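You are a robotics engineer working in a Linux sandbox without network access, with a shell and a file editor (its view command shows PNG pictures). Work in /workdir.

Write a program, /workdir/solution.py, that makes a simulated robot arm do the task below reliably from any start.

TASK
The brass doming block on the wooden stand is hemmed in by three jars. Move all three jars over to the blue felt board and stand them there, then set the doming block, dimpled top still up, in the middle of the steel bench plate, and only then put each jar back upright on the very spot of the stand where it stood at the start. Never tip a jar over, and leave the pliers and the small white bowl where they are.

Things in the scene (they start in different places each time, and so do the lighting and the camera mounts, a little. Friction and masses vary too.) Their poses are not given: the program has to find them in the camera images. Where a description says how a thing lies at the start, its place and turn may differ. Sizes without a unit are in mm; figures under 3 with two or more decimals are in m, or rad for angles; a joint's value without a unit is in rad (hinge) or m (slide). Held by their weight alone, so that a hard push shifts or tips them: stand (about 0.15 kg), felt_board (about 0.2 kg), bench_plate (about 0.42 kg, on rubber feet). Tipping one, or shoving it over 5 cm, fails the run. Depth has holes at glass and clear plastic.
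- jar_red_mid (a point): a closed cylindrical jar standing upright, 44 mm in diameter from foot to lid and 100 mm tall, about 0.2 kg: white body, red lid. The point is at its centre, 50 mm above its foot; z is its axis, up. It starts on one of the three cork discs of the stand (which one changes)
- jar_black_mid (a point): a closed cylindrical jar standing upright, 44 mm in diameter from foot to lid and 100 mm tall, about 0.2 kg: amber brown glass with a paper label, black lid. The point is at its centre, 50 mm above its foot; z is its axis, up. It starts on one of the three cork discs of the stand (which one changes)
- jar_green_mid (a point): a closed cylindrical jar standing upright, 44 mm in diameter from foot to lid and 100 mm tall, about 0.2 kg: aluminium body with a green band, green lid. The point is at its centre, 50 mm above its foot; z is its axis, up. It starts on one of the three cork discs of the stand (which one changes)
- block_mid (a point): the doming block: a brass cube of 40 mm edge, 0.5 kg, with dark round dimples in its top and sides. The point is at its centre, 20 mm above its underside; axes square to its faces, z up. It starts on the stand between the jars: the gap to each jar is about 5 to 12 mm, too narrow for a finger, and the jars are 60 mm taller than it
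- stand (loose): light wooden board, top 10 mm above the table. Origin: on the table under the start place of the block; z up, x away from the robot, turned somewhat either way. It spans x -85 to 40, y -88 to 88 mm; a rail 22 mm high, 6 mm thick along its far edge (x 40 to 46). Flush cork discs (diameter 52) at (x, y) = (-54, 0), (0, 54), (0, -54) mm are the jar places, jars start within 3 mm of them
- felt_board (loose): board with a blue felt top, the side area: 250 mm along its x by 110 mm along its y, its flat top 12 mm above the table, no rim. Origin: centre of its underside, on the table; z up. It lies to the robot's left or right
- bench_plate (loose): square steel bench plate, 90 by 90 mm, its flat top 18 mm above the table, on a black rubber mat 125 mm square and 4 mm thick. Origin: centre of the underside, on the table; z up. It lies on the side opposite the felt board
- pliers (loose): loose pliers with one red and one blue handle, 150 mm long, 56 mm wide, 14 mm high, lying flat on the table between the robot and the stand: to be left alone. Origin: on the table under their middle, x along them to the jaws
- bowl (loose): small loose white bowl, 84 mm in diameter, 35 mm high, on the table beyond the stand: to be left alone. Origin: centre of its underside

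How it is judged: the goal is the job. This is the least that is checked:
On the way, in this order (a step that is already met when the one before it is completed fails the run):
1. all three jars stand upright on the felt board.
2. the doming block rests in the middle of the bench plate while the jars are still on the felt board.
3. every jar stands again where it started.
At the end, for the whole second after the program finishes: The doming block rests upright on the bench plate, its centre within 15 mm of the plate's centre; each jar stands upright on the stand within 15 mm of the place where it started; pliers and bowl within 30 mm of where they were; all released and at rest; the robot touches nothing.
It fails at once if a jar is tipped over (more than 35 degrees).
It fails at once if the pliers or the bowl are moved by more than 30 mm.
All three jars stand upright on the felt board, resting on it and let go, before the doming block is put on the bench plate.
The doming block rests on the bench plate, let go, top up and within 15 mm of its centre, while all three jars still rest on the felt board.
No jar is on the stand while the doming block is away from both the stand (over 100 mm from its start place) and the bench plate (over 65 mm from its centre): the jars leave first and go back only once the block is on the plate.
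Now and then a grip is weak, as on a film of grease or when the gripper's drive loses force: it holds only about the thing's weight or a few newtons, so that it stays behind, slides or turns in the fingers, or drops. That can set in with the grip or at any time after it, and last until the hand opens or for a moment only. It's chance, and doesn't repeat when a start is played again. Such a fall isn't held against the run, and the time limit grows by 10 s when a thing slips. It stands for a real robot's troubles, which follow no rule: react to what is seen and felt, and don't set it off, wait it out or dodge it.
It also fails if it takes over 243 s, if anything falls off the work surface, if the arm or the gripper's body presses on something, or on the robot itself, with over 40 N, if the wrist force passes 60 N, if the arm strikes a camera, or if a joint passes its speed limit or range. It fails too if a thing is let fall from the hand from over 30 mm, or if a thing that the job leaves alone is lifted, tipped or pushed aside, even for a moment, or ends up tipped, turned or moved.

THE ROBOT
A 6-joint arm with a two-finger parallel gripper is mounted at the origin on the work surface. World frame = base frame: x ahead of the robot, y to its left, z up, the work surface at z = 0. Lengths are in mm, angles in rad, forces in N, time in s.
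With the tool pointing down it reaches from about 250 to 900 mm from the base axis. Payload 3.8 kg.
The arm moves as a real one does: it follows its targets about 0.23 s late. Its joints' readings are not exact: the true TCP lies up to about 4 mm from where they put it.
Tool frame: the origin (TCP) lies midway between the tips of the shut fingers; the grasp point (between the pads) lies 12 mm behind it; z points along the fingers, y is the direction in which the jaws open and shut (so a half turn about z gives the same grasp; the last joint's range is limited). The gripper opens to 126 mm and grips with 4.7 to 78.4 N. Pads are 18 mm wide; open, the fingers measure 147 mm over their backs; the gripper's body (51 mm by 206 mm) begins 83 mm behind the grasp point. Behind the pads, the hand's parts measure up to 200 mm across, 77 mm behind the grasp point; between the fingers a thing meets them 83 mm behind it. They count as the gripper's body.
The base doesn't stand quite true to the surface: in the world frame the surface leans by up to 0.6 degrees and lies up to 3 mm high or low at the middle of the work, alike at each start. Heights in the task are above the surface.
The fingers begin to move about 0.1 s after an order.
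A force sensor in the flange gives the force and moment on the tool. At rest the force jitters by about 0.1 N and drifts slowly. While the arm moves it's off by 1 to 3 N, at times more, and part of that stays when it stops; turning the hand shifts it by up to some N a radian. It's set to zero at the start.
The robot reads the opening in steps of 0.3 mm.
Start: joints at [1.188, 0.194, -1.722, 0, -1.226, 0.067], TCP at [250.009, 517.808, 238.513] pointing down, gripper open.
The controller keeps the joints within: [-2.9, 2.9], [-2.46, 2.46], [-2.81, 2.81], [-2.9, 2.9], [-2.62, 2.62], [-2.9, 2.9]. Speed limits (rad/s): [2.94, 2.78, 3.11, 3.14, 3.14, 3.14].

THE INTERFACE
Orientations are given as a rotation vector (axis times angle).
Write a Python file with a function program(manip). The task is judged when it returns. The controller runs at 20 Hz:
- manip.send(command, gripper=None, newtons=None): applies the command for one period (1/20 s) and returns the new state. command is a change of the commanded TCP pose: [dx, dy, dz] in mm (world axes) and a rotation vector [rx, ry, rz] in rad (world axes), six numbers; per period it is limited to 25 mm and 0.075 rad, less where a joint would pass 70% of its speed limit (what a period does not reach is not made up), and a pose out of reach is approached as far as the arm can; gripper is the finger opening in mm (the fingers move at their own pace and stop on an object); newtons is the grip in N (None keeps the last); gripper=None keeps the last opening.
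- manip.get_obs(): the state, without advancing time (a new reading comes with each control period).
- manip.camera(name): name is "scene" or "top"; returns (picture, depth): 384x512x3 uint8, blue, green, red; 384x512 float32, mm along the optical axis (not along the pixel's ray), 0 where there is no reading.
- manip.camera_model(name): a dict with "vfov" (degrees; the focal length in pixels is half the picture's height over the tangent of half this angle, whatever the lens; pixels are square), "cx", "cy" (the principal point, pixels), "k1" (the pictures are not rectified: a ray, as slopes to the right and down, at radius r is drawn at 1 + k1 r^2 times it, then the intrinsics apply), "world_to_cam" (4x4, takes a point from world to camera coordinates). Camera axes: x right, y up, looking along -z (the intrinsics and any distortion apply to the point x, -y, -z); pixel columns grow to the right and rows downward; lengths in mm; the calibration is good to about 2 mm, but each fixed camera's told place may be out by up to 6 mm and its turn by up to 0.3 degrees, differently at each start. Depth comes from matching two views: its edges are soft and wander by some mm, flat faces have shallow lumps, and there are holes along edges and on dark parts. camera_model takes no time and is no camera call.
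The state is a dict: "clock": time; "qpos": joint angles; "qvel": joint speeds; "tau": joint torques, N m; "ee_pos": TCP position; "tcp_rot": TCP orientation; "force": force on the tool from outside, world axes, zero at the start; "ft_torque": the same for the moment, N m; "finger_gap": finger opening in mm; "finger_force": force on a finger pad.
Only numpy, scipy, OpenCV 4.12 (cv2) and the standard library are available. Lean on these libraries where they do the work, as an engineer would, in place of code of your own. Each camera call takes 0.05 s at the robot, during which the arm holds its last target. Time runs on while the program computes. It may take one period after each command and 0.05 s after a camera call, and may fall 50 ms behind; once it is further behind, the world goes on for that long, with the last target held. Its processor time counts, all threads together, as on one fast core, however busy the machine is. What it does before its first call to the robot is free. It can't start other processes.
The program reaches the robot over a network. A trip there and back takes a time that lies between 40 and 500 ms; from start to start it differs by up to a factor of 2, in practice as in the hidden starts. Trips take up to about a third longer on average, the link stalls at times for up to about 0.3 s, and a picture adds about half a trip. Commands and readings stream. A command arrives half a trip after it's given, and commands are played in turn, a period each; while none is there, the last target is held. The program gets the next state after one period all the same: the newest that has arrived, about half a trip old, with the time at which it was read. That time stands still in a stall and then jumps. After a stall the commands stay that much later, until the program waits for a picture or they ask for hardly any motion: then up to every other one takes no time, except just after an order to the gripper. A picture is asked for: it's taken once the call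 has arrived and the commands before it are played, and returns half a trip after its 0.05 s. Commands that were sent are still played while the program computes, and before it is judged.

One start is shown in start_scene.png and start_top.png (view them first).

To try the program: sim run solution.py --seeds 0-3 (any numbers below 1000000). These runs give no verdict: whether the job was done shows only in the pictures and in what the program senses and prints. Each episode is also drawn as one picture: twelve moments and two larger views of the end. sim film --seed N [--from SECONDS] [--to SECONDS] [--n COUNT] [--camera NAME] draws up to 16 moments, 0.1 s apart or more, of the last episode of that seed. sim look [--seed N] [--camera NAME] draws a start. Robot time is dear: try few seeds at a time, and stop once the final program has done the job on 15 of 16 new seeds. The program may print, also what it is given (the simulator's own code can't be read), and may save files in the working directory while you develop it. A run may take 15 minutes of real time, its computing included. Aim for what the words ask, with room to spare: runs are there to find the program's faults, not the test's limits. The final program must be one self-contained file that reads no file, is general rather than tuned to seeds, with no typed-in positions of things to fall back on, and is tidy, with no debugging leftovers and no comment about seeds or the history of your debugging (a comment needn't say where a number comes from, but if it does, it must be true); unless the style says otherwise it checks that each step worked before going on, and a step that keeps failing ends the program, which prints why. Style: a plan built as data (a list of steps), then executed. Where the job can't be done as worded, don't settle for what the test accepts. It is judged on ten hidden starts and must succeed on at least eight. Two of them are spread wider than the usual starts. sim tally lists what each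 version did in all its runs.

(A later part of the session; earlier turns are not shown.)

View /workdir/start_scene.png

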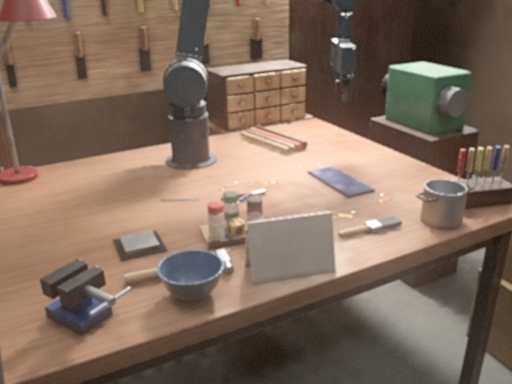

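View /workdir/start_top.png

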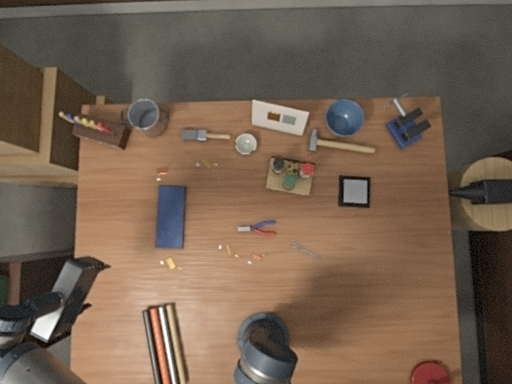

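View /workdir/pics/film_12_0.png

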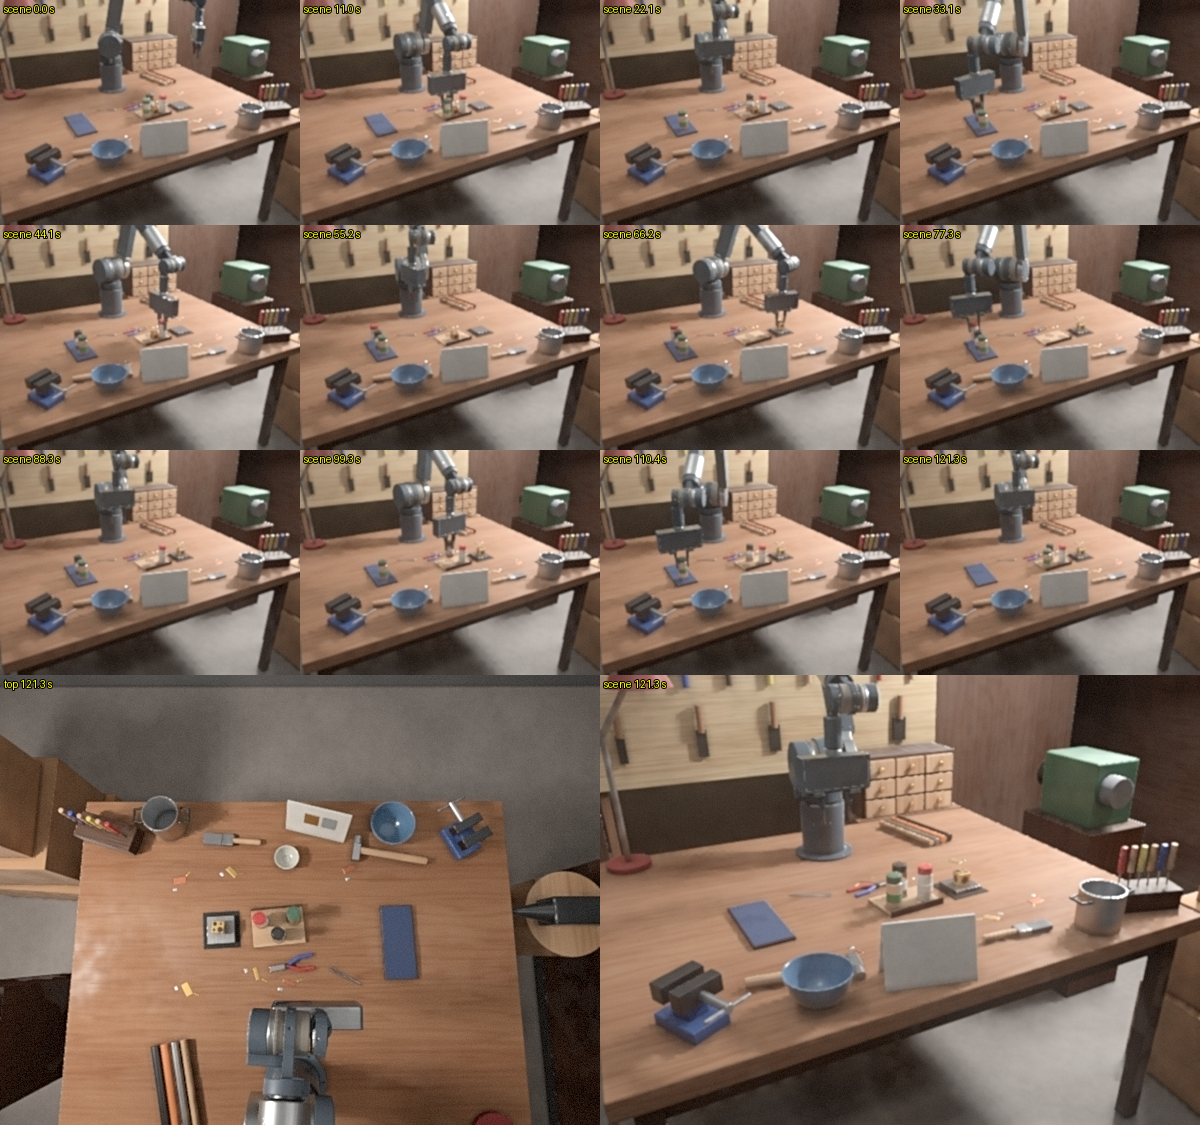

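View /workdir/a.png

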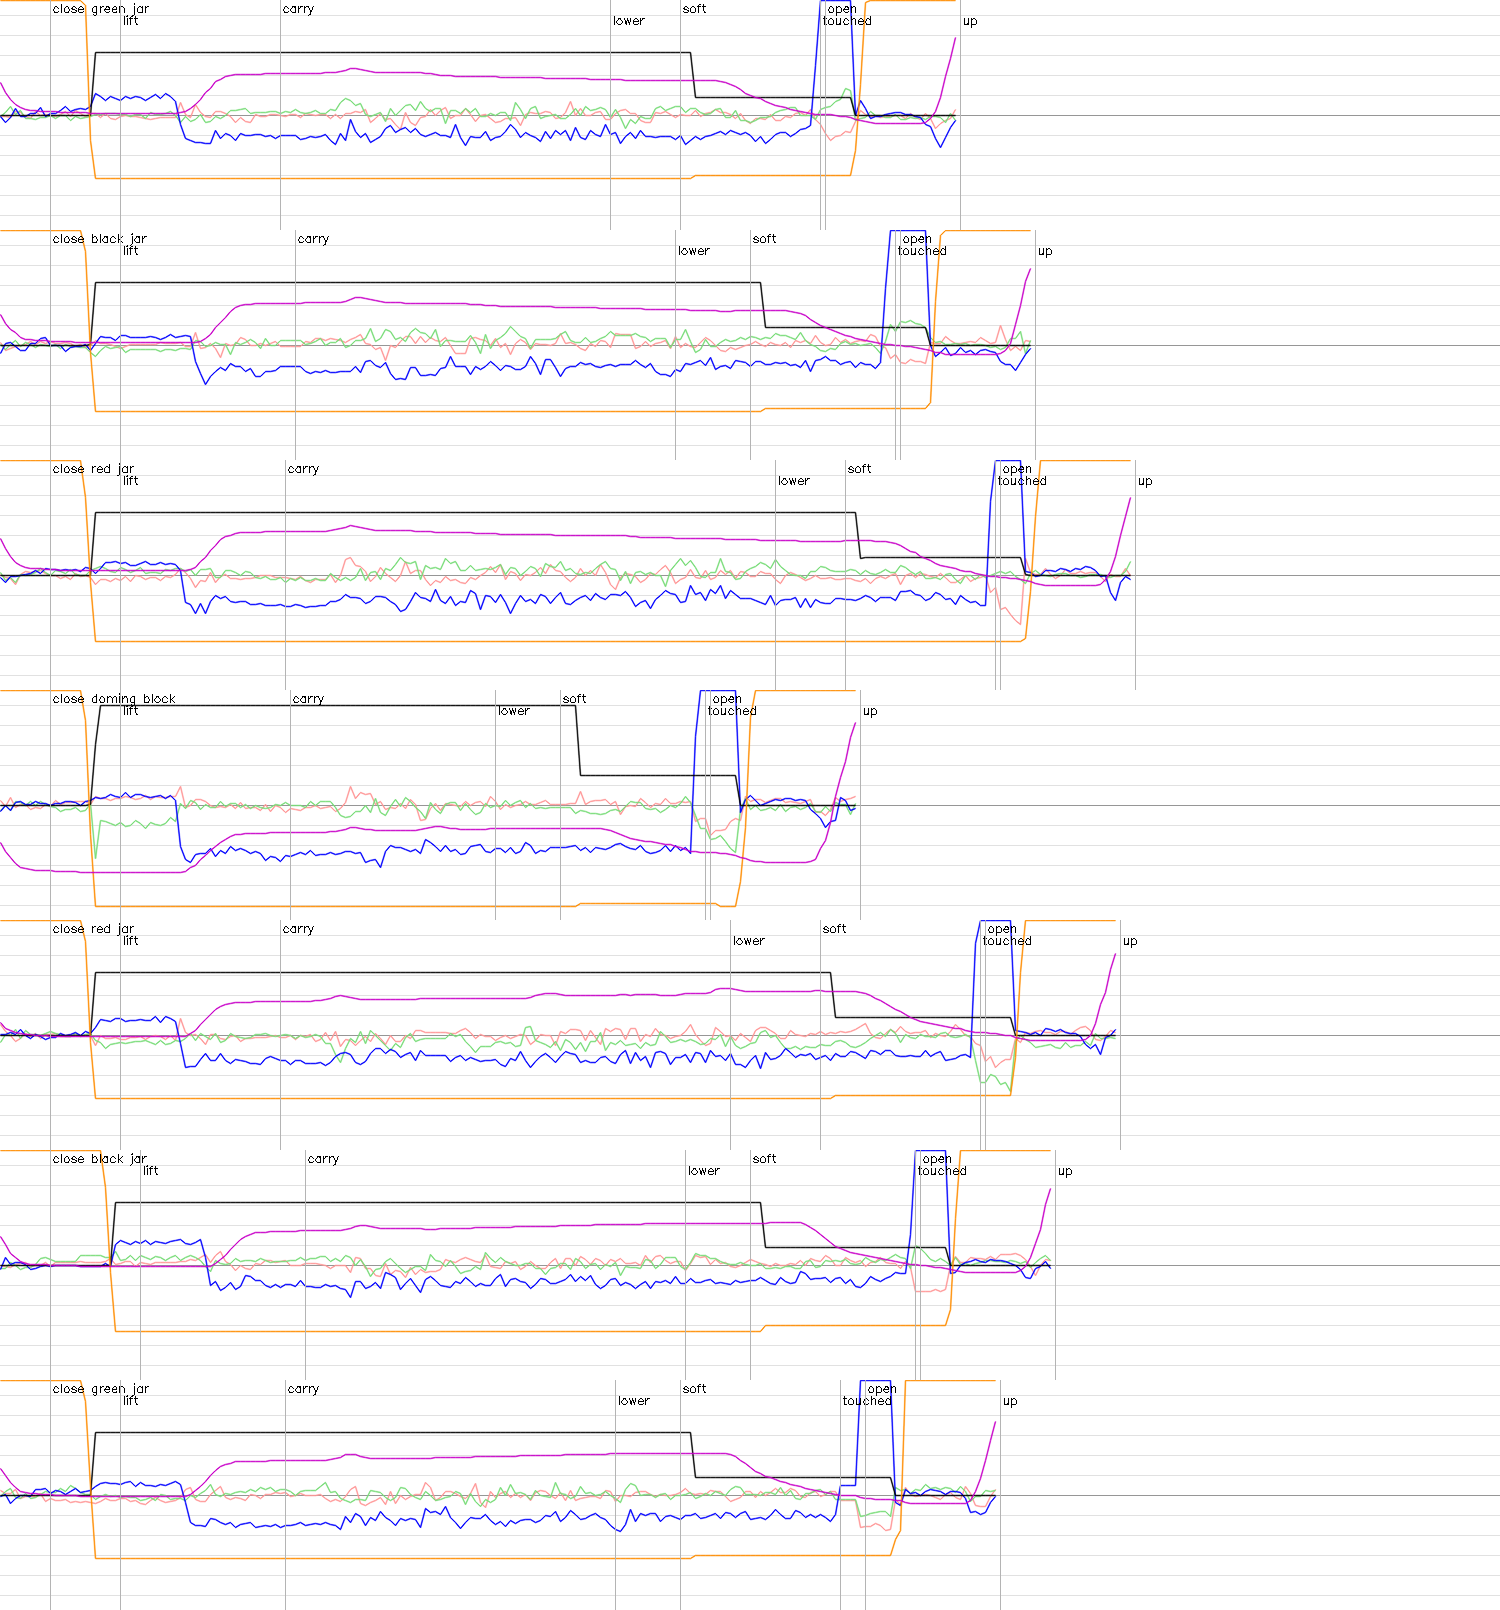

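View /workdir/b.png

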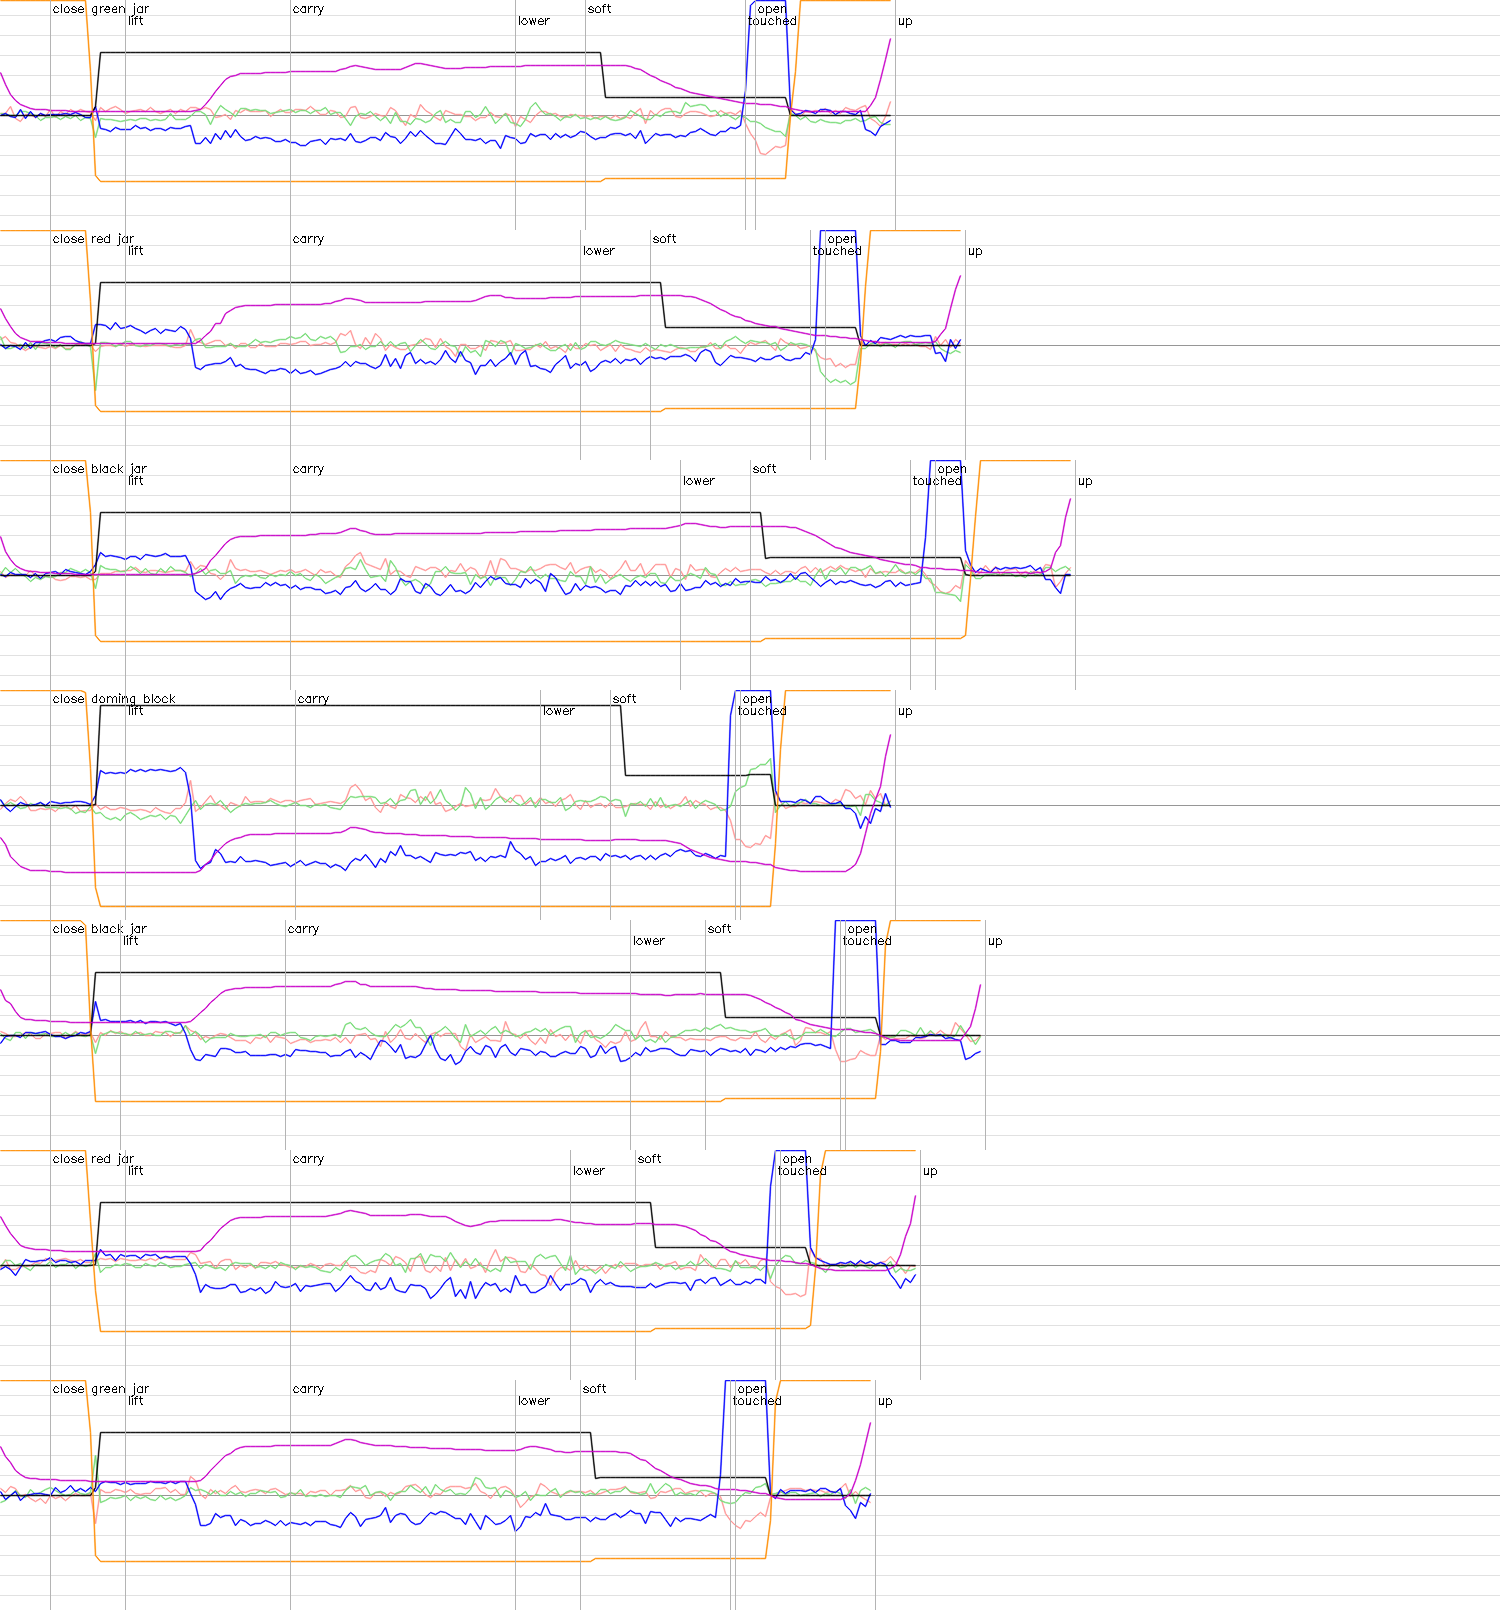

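```bash
cd /workdir; cat > rep.py <<'E'
import sys,pickle,glob
exec(open('p1.py').read()+open('p2.py').read())
np.set_printoptions(precision=1,suppress=True,linewidth=200)
class M:
    def __init__(s,L): s.L=L; s.fr=list(L['pics'])
    def camera_model(s,n): return s.L['model']
    def camera(s,n): return s.fr.pop(0)[1]
    def count(s): return sum(f[0]==s.fr[0][0] for f in s.fr)
class FA:
    def __init__(s,st): s.state=st
    def __getattr__(s,n): return lambda *a,**k:None
def crop(c,I,P,outs,r=12,k=7):
    u,w=c.project(P).astype(int)
    q=cv2.resize((I[w-r:w+r,u-r:u+r]*255).astype(np.uint8),None,fx=k,fy=k,interpolation=cv2.INTER_CUBIC)
    for p in c.project(outs): cv2.circle(q,tuple(np.round((p-[u-r,w-r]+.5)*k-.5).astype(int)),0,(255,255,0),-1)
    return q
def replay(f):
    L=pickle.load(open(f,'rb')); m=M(L); c=Camera(m); st=L['obs'][m.fr[0][0]-1]; I0=m.fr[0][1][0]/255.
    calibrate(c,FA(st)); r=Rotation.from_rotvec(st['tcp_rot'])
    P=st['ee_pos']+r.apply([[-25.5,y,-101.5] for y in range(-100,101,10)]+[[-25.5,y,z] for y in(-101.5,101.5) for z in range(-196,-100,10)]+[[-9,y,0] for y in(-4,0,4)])
    hand=crop(c,I0,P.mean(0),P,42,4)
    sc=None; tiles=[]
    while m.fr:
        I,D=c.shoot(m.count()); v=View(c,I,D)
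        if sc is None: sc=Scene(v)
        else:
            try: sc.update(v)
            except Failure as e: print(e)
        col=[]
        for n in JARS+(BLOCK,):
            s=sc.things[n]; o=box_outline((40,40)) if n==BLOCK else circle_outline(44)
            col.append(crop(c,I,c.at_height(s.xy,s.top),c.at_height(s.world(o[0]),s.top)))
        print([sc.things[n].xy for n in JARS+(BLOCK,)],round(np.degrees(sc.things[BLOCK].angle-sc.stand.angle)%90))
        tiles.append(np.vstack(col))
    for k in L['marks']:
        if k[1] in('close','open'): print(k[1:4],L['obs'][k[0]-1]['ee_pos'])
    return np.hstack(tiles[:8]+[tiles[0]*0]*(8-len(tiles))+[np.vstack([hand,hand*0])])
if __name__=='__main__': cv2.imwrite('a.png',np.vstack([replay(f) for f in sys.argv[1:]]))
E
python3 rep.py data/r5164092386.pkl data/r5154578864.pkl
```

View /workdir/a.png

```text
camera is off by [5.1 3. ] mm (edge contrast 18)
[array([513. , 110.4]), array([529.5,   3. ]), array([465.9,  52.5]), array([521.2,  56.7])] 0
[array([513. , 110.7]), array([ 516.6, -351. ]), array([465.6,  52.2]), array([514.5,  64.5])] 18
[array([513. , 110.4]), array([ 516.3, -350.4]), array([ 443.4, -350.7]), array([515.7,  62.4])] 81
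[array([ 361.2, -350.7]), array([ 516.6, -351. ]), array([ 440.1, -343.2]), array([515.4,  54.6])] 78
[array([ 360.6, -351. ]), array([ 516.3, -349.5]), array([ 446.7, -340.5]), array([491.1, 246.9])] 81
[array([514.5, 106.8]), array([ 516.3, -349.8]), array([ 442.5, -349.8]), array([491.1, 246.6])] 81
[array([514.5, 106.8]), array([ 516.6, -349.5]), array([467.7,  49.8]), array([491.1, 246.6])] 81
[array([514.2, 106.8]), array([530.4,   3. ]), array([467.4,  50.1]), array([491.1, 246.6])] 81
('close', 'green jar', np.float64(0.0)) [530.2   3.5  61.8]
('open',) [ 522.9 -348.2   60.2]
('close', 'black jar', np.float64(0.39)) [466.3  52.6  62.1]
('open',) [ 443.  -350.8   60. ]
('close', 'red jar', np.float64(-1.44)) [513.8 110.8  62.9]
('open',) [ 362.8 -353.7   59.3]
('close', 'doming block', np.float64(-0.06)) [516.   55.2  27.2]
('open',) [487.5 250.8  36.4]
('close', 'red jar', np.float64(0.0)) [ 361.1 -350.6   59.6]
('open',) [513.5 110.7  61.3]
('close', 'black jar', np.float64(0.26)) [ 443.1 -349.5   60.1]
('open',) [466.4  52.8  60.1]
('close', 'green jar', np.float64(0.0)) [ 516.9 -349.5   60.3]
('open',) [530.4   3.5  58.9]
camera is off by [-4.2  8.1] mm (edge contrast 11)
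[array([618.6, -48.6]), array([651. ,  22.2]), array([684.6, -75.3]), array([667.8, -26.5])] 0
[array([618. , -48.9]), array([643.5, 240. ]), array([687. , -76.8]), array([669.3, -24.6])] 89
[array([566.7, 234.9]), array([642.9, 240. ]), array([686.7, -77.1]), array([669.3, -25.5])] 86
[array([566.1, 233.7]), array([643.2, 240.3]), array([487.8, 231. ]), array([668.7, -24.6])] 89
[array([566.7, 234. ]), array([642.9, 239.7]), array([487.8, 230.4]), array([ 531.6, -230.1])] 86
[array([567. , 234.6]), array([643.8, 240. ]), array([681.3, -73.2]), array([ 531.3, -229.8])] 86
[array([615.3, -48. ]), array([643.5, 240.6]), array([681.3, -73.5]), array([ 531.6, -229.5])] 87
[array([615.3, -47.7]), array([652.8,  23.4]), array([679.8, -72.9]), array([ 531.3, -229.5])] 86
('close', 'green jar', np.float64(-1.18)) [651.6  22.8  62.6]
('open',) [643.7 243.5  65.6]
('close', 'red jar', np.float64(0.0)) [618.6 -48.3  61.5]
('open',) [564.1 238.7  64.6]
('close', 'black jar', np.float64(0.0)) [687.3 -76.5  61.3]
('open',) [484.2 234.2  63.4]
('close', 'doming block', np.float64(0.31)) [669.3 -24.1  27. ]
('open',) [ 536.8 -230.3   31.7]
('close', 'black jar', np.float64(0.0)) [488.5 231.   67.1]
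('open',) [685.2 -74.9  62.8]
('close', 'red jar', np.float64(0.0)) [567.7 235.   67.5]
('open',) [619.  -48.   62.3]
('close', 'green jar', np.float64(0.39)) [644.2 241.   67.9]
('open',) [651.4  22.7  62.7]
```

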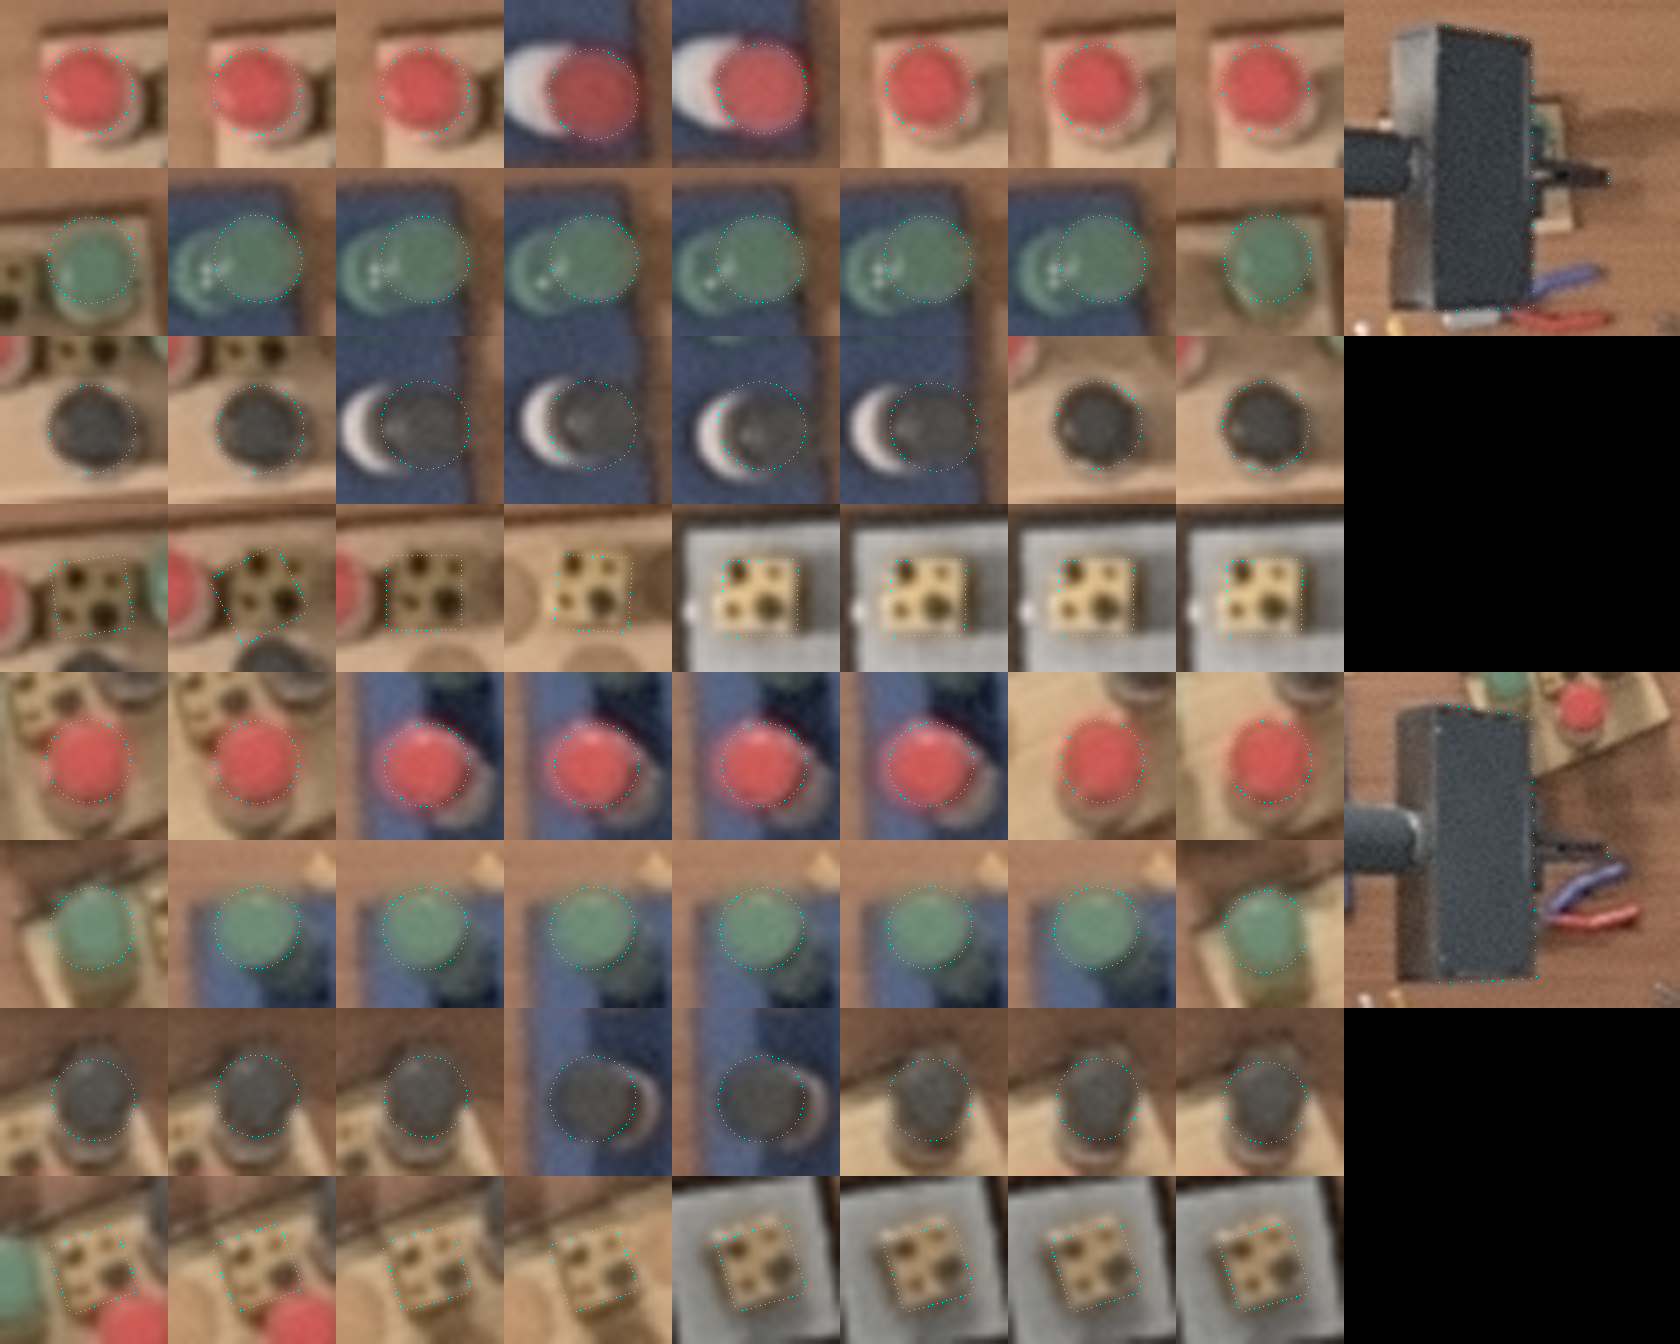

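```bash
cd /workdir; cat > t2.py <<'E'
from rep import *
T=[]
for f in ['data/r5164092386.pkl','data/r5154578864.pkl']:
    L=pickle.load(open(f,'rb')); m=M(L); c=Camera(m); calibrate(c,FA(L['obs'][m.fr[0][0]-1])); sc=None;k=0
    while m.fr:
        v=View(c,*c.shoot(m.count()))
        if sc is None: sc=Scene(v)
        else: sc.update(v)
        if k>=4:
            s=sc.things[BLOCK]; a=(s.angle-sc.stand.angle+np.pi/4)%(np.pi/2)-np.pi/4+sc.stand.angle
            T.append(v.sample(v.lab[...,0],c.at_height(s.xy+turned(square_grid(28,.5),a),58)))
        k+=1
    O=L['obs']; mk=L['marks']
    for a,b in zip([k for k in mk if k[1]=='close'],[k for k in mk if k[1]=='touched']):
        i=b[0]-15; f0=O[i-5]['force'][2]
        while O[i]['force'][2]<f0+4: i+=1
        g=O[a[0]]; print(a[2],'contact above prediction',round(O[i]['ee_pos'][2]-b[2]-(g['ee_pos'][2]-g['cmd'][2]),1))
g=square_grid(28,.5); ins=np.abs(g).max(-1)<16.5; out=[]
for A in (np.mean(T[:4],0),np.mean(T[4:],0)):
    def mod(p): return p[0]-p[1]*ndimage.gaussian_filter(sum(np.clip((r-distance(g,(x,y)))*2+.5,0,1) for x,y,r in p[3:].reshape(4,3)),p[2]*2)
    r=least_squares(lambda p:(mod(p)-A)[ins],[70,50,2,-8,-8,7,10,9,5.5,-9,10,4,10,-9,3],diff_step=1e-2); print(r.x)
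    out+= [A,mod(r.x)]
cv2.imwrite('a.png',cv2.resize((np.hstack([o[::-1,::-1] for o in out])*2.5).astype(np.uint8),None,fx=3,fy=3))
E
python3 t2.py
```

View /workdir/a.png

```text
camera is off by [5.1 3. ] mm (edge contrast 18)
green jar contact above prediction 0.2
black jar contact above prediction 0.3
red jar contact above prediction -0.4
doming block contact above prediction -0.5
red jar contact above prediction -0.9
black jar contact above prediction -1.8
green jar contact above prediction -2.8
camera is off by [-4.2  8.1] mm (edge contrast 11)
green jar contact above prediction -2.1
red jar contact above prediction -2.8
black jar contact above prediction -3.5
doming block contact above prediction 0.3
black jar contact above prediction 1.7
red jar contact above prediction 0.9
green jar contact above prediction 0.2
[74.7 42.5  3.  -6.1 -5.9  8.1 14.  12.8  6.2 -7.  15.   3.3 14.2 -7.5  3.1]
[ 57.8  25.7   2.9  -6.1 -11.3   9.4  13.4   9.7   6.6  -7.8   9.6   3.8  15.7 -10.8   3. ]
```

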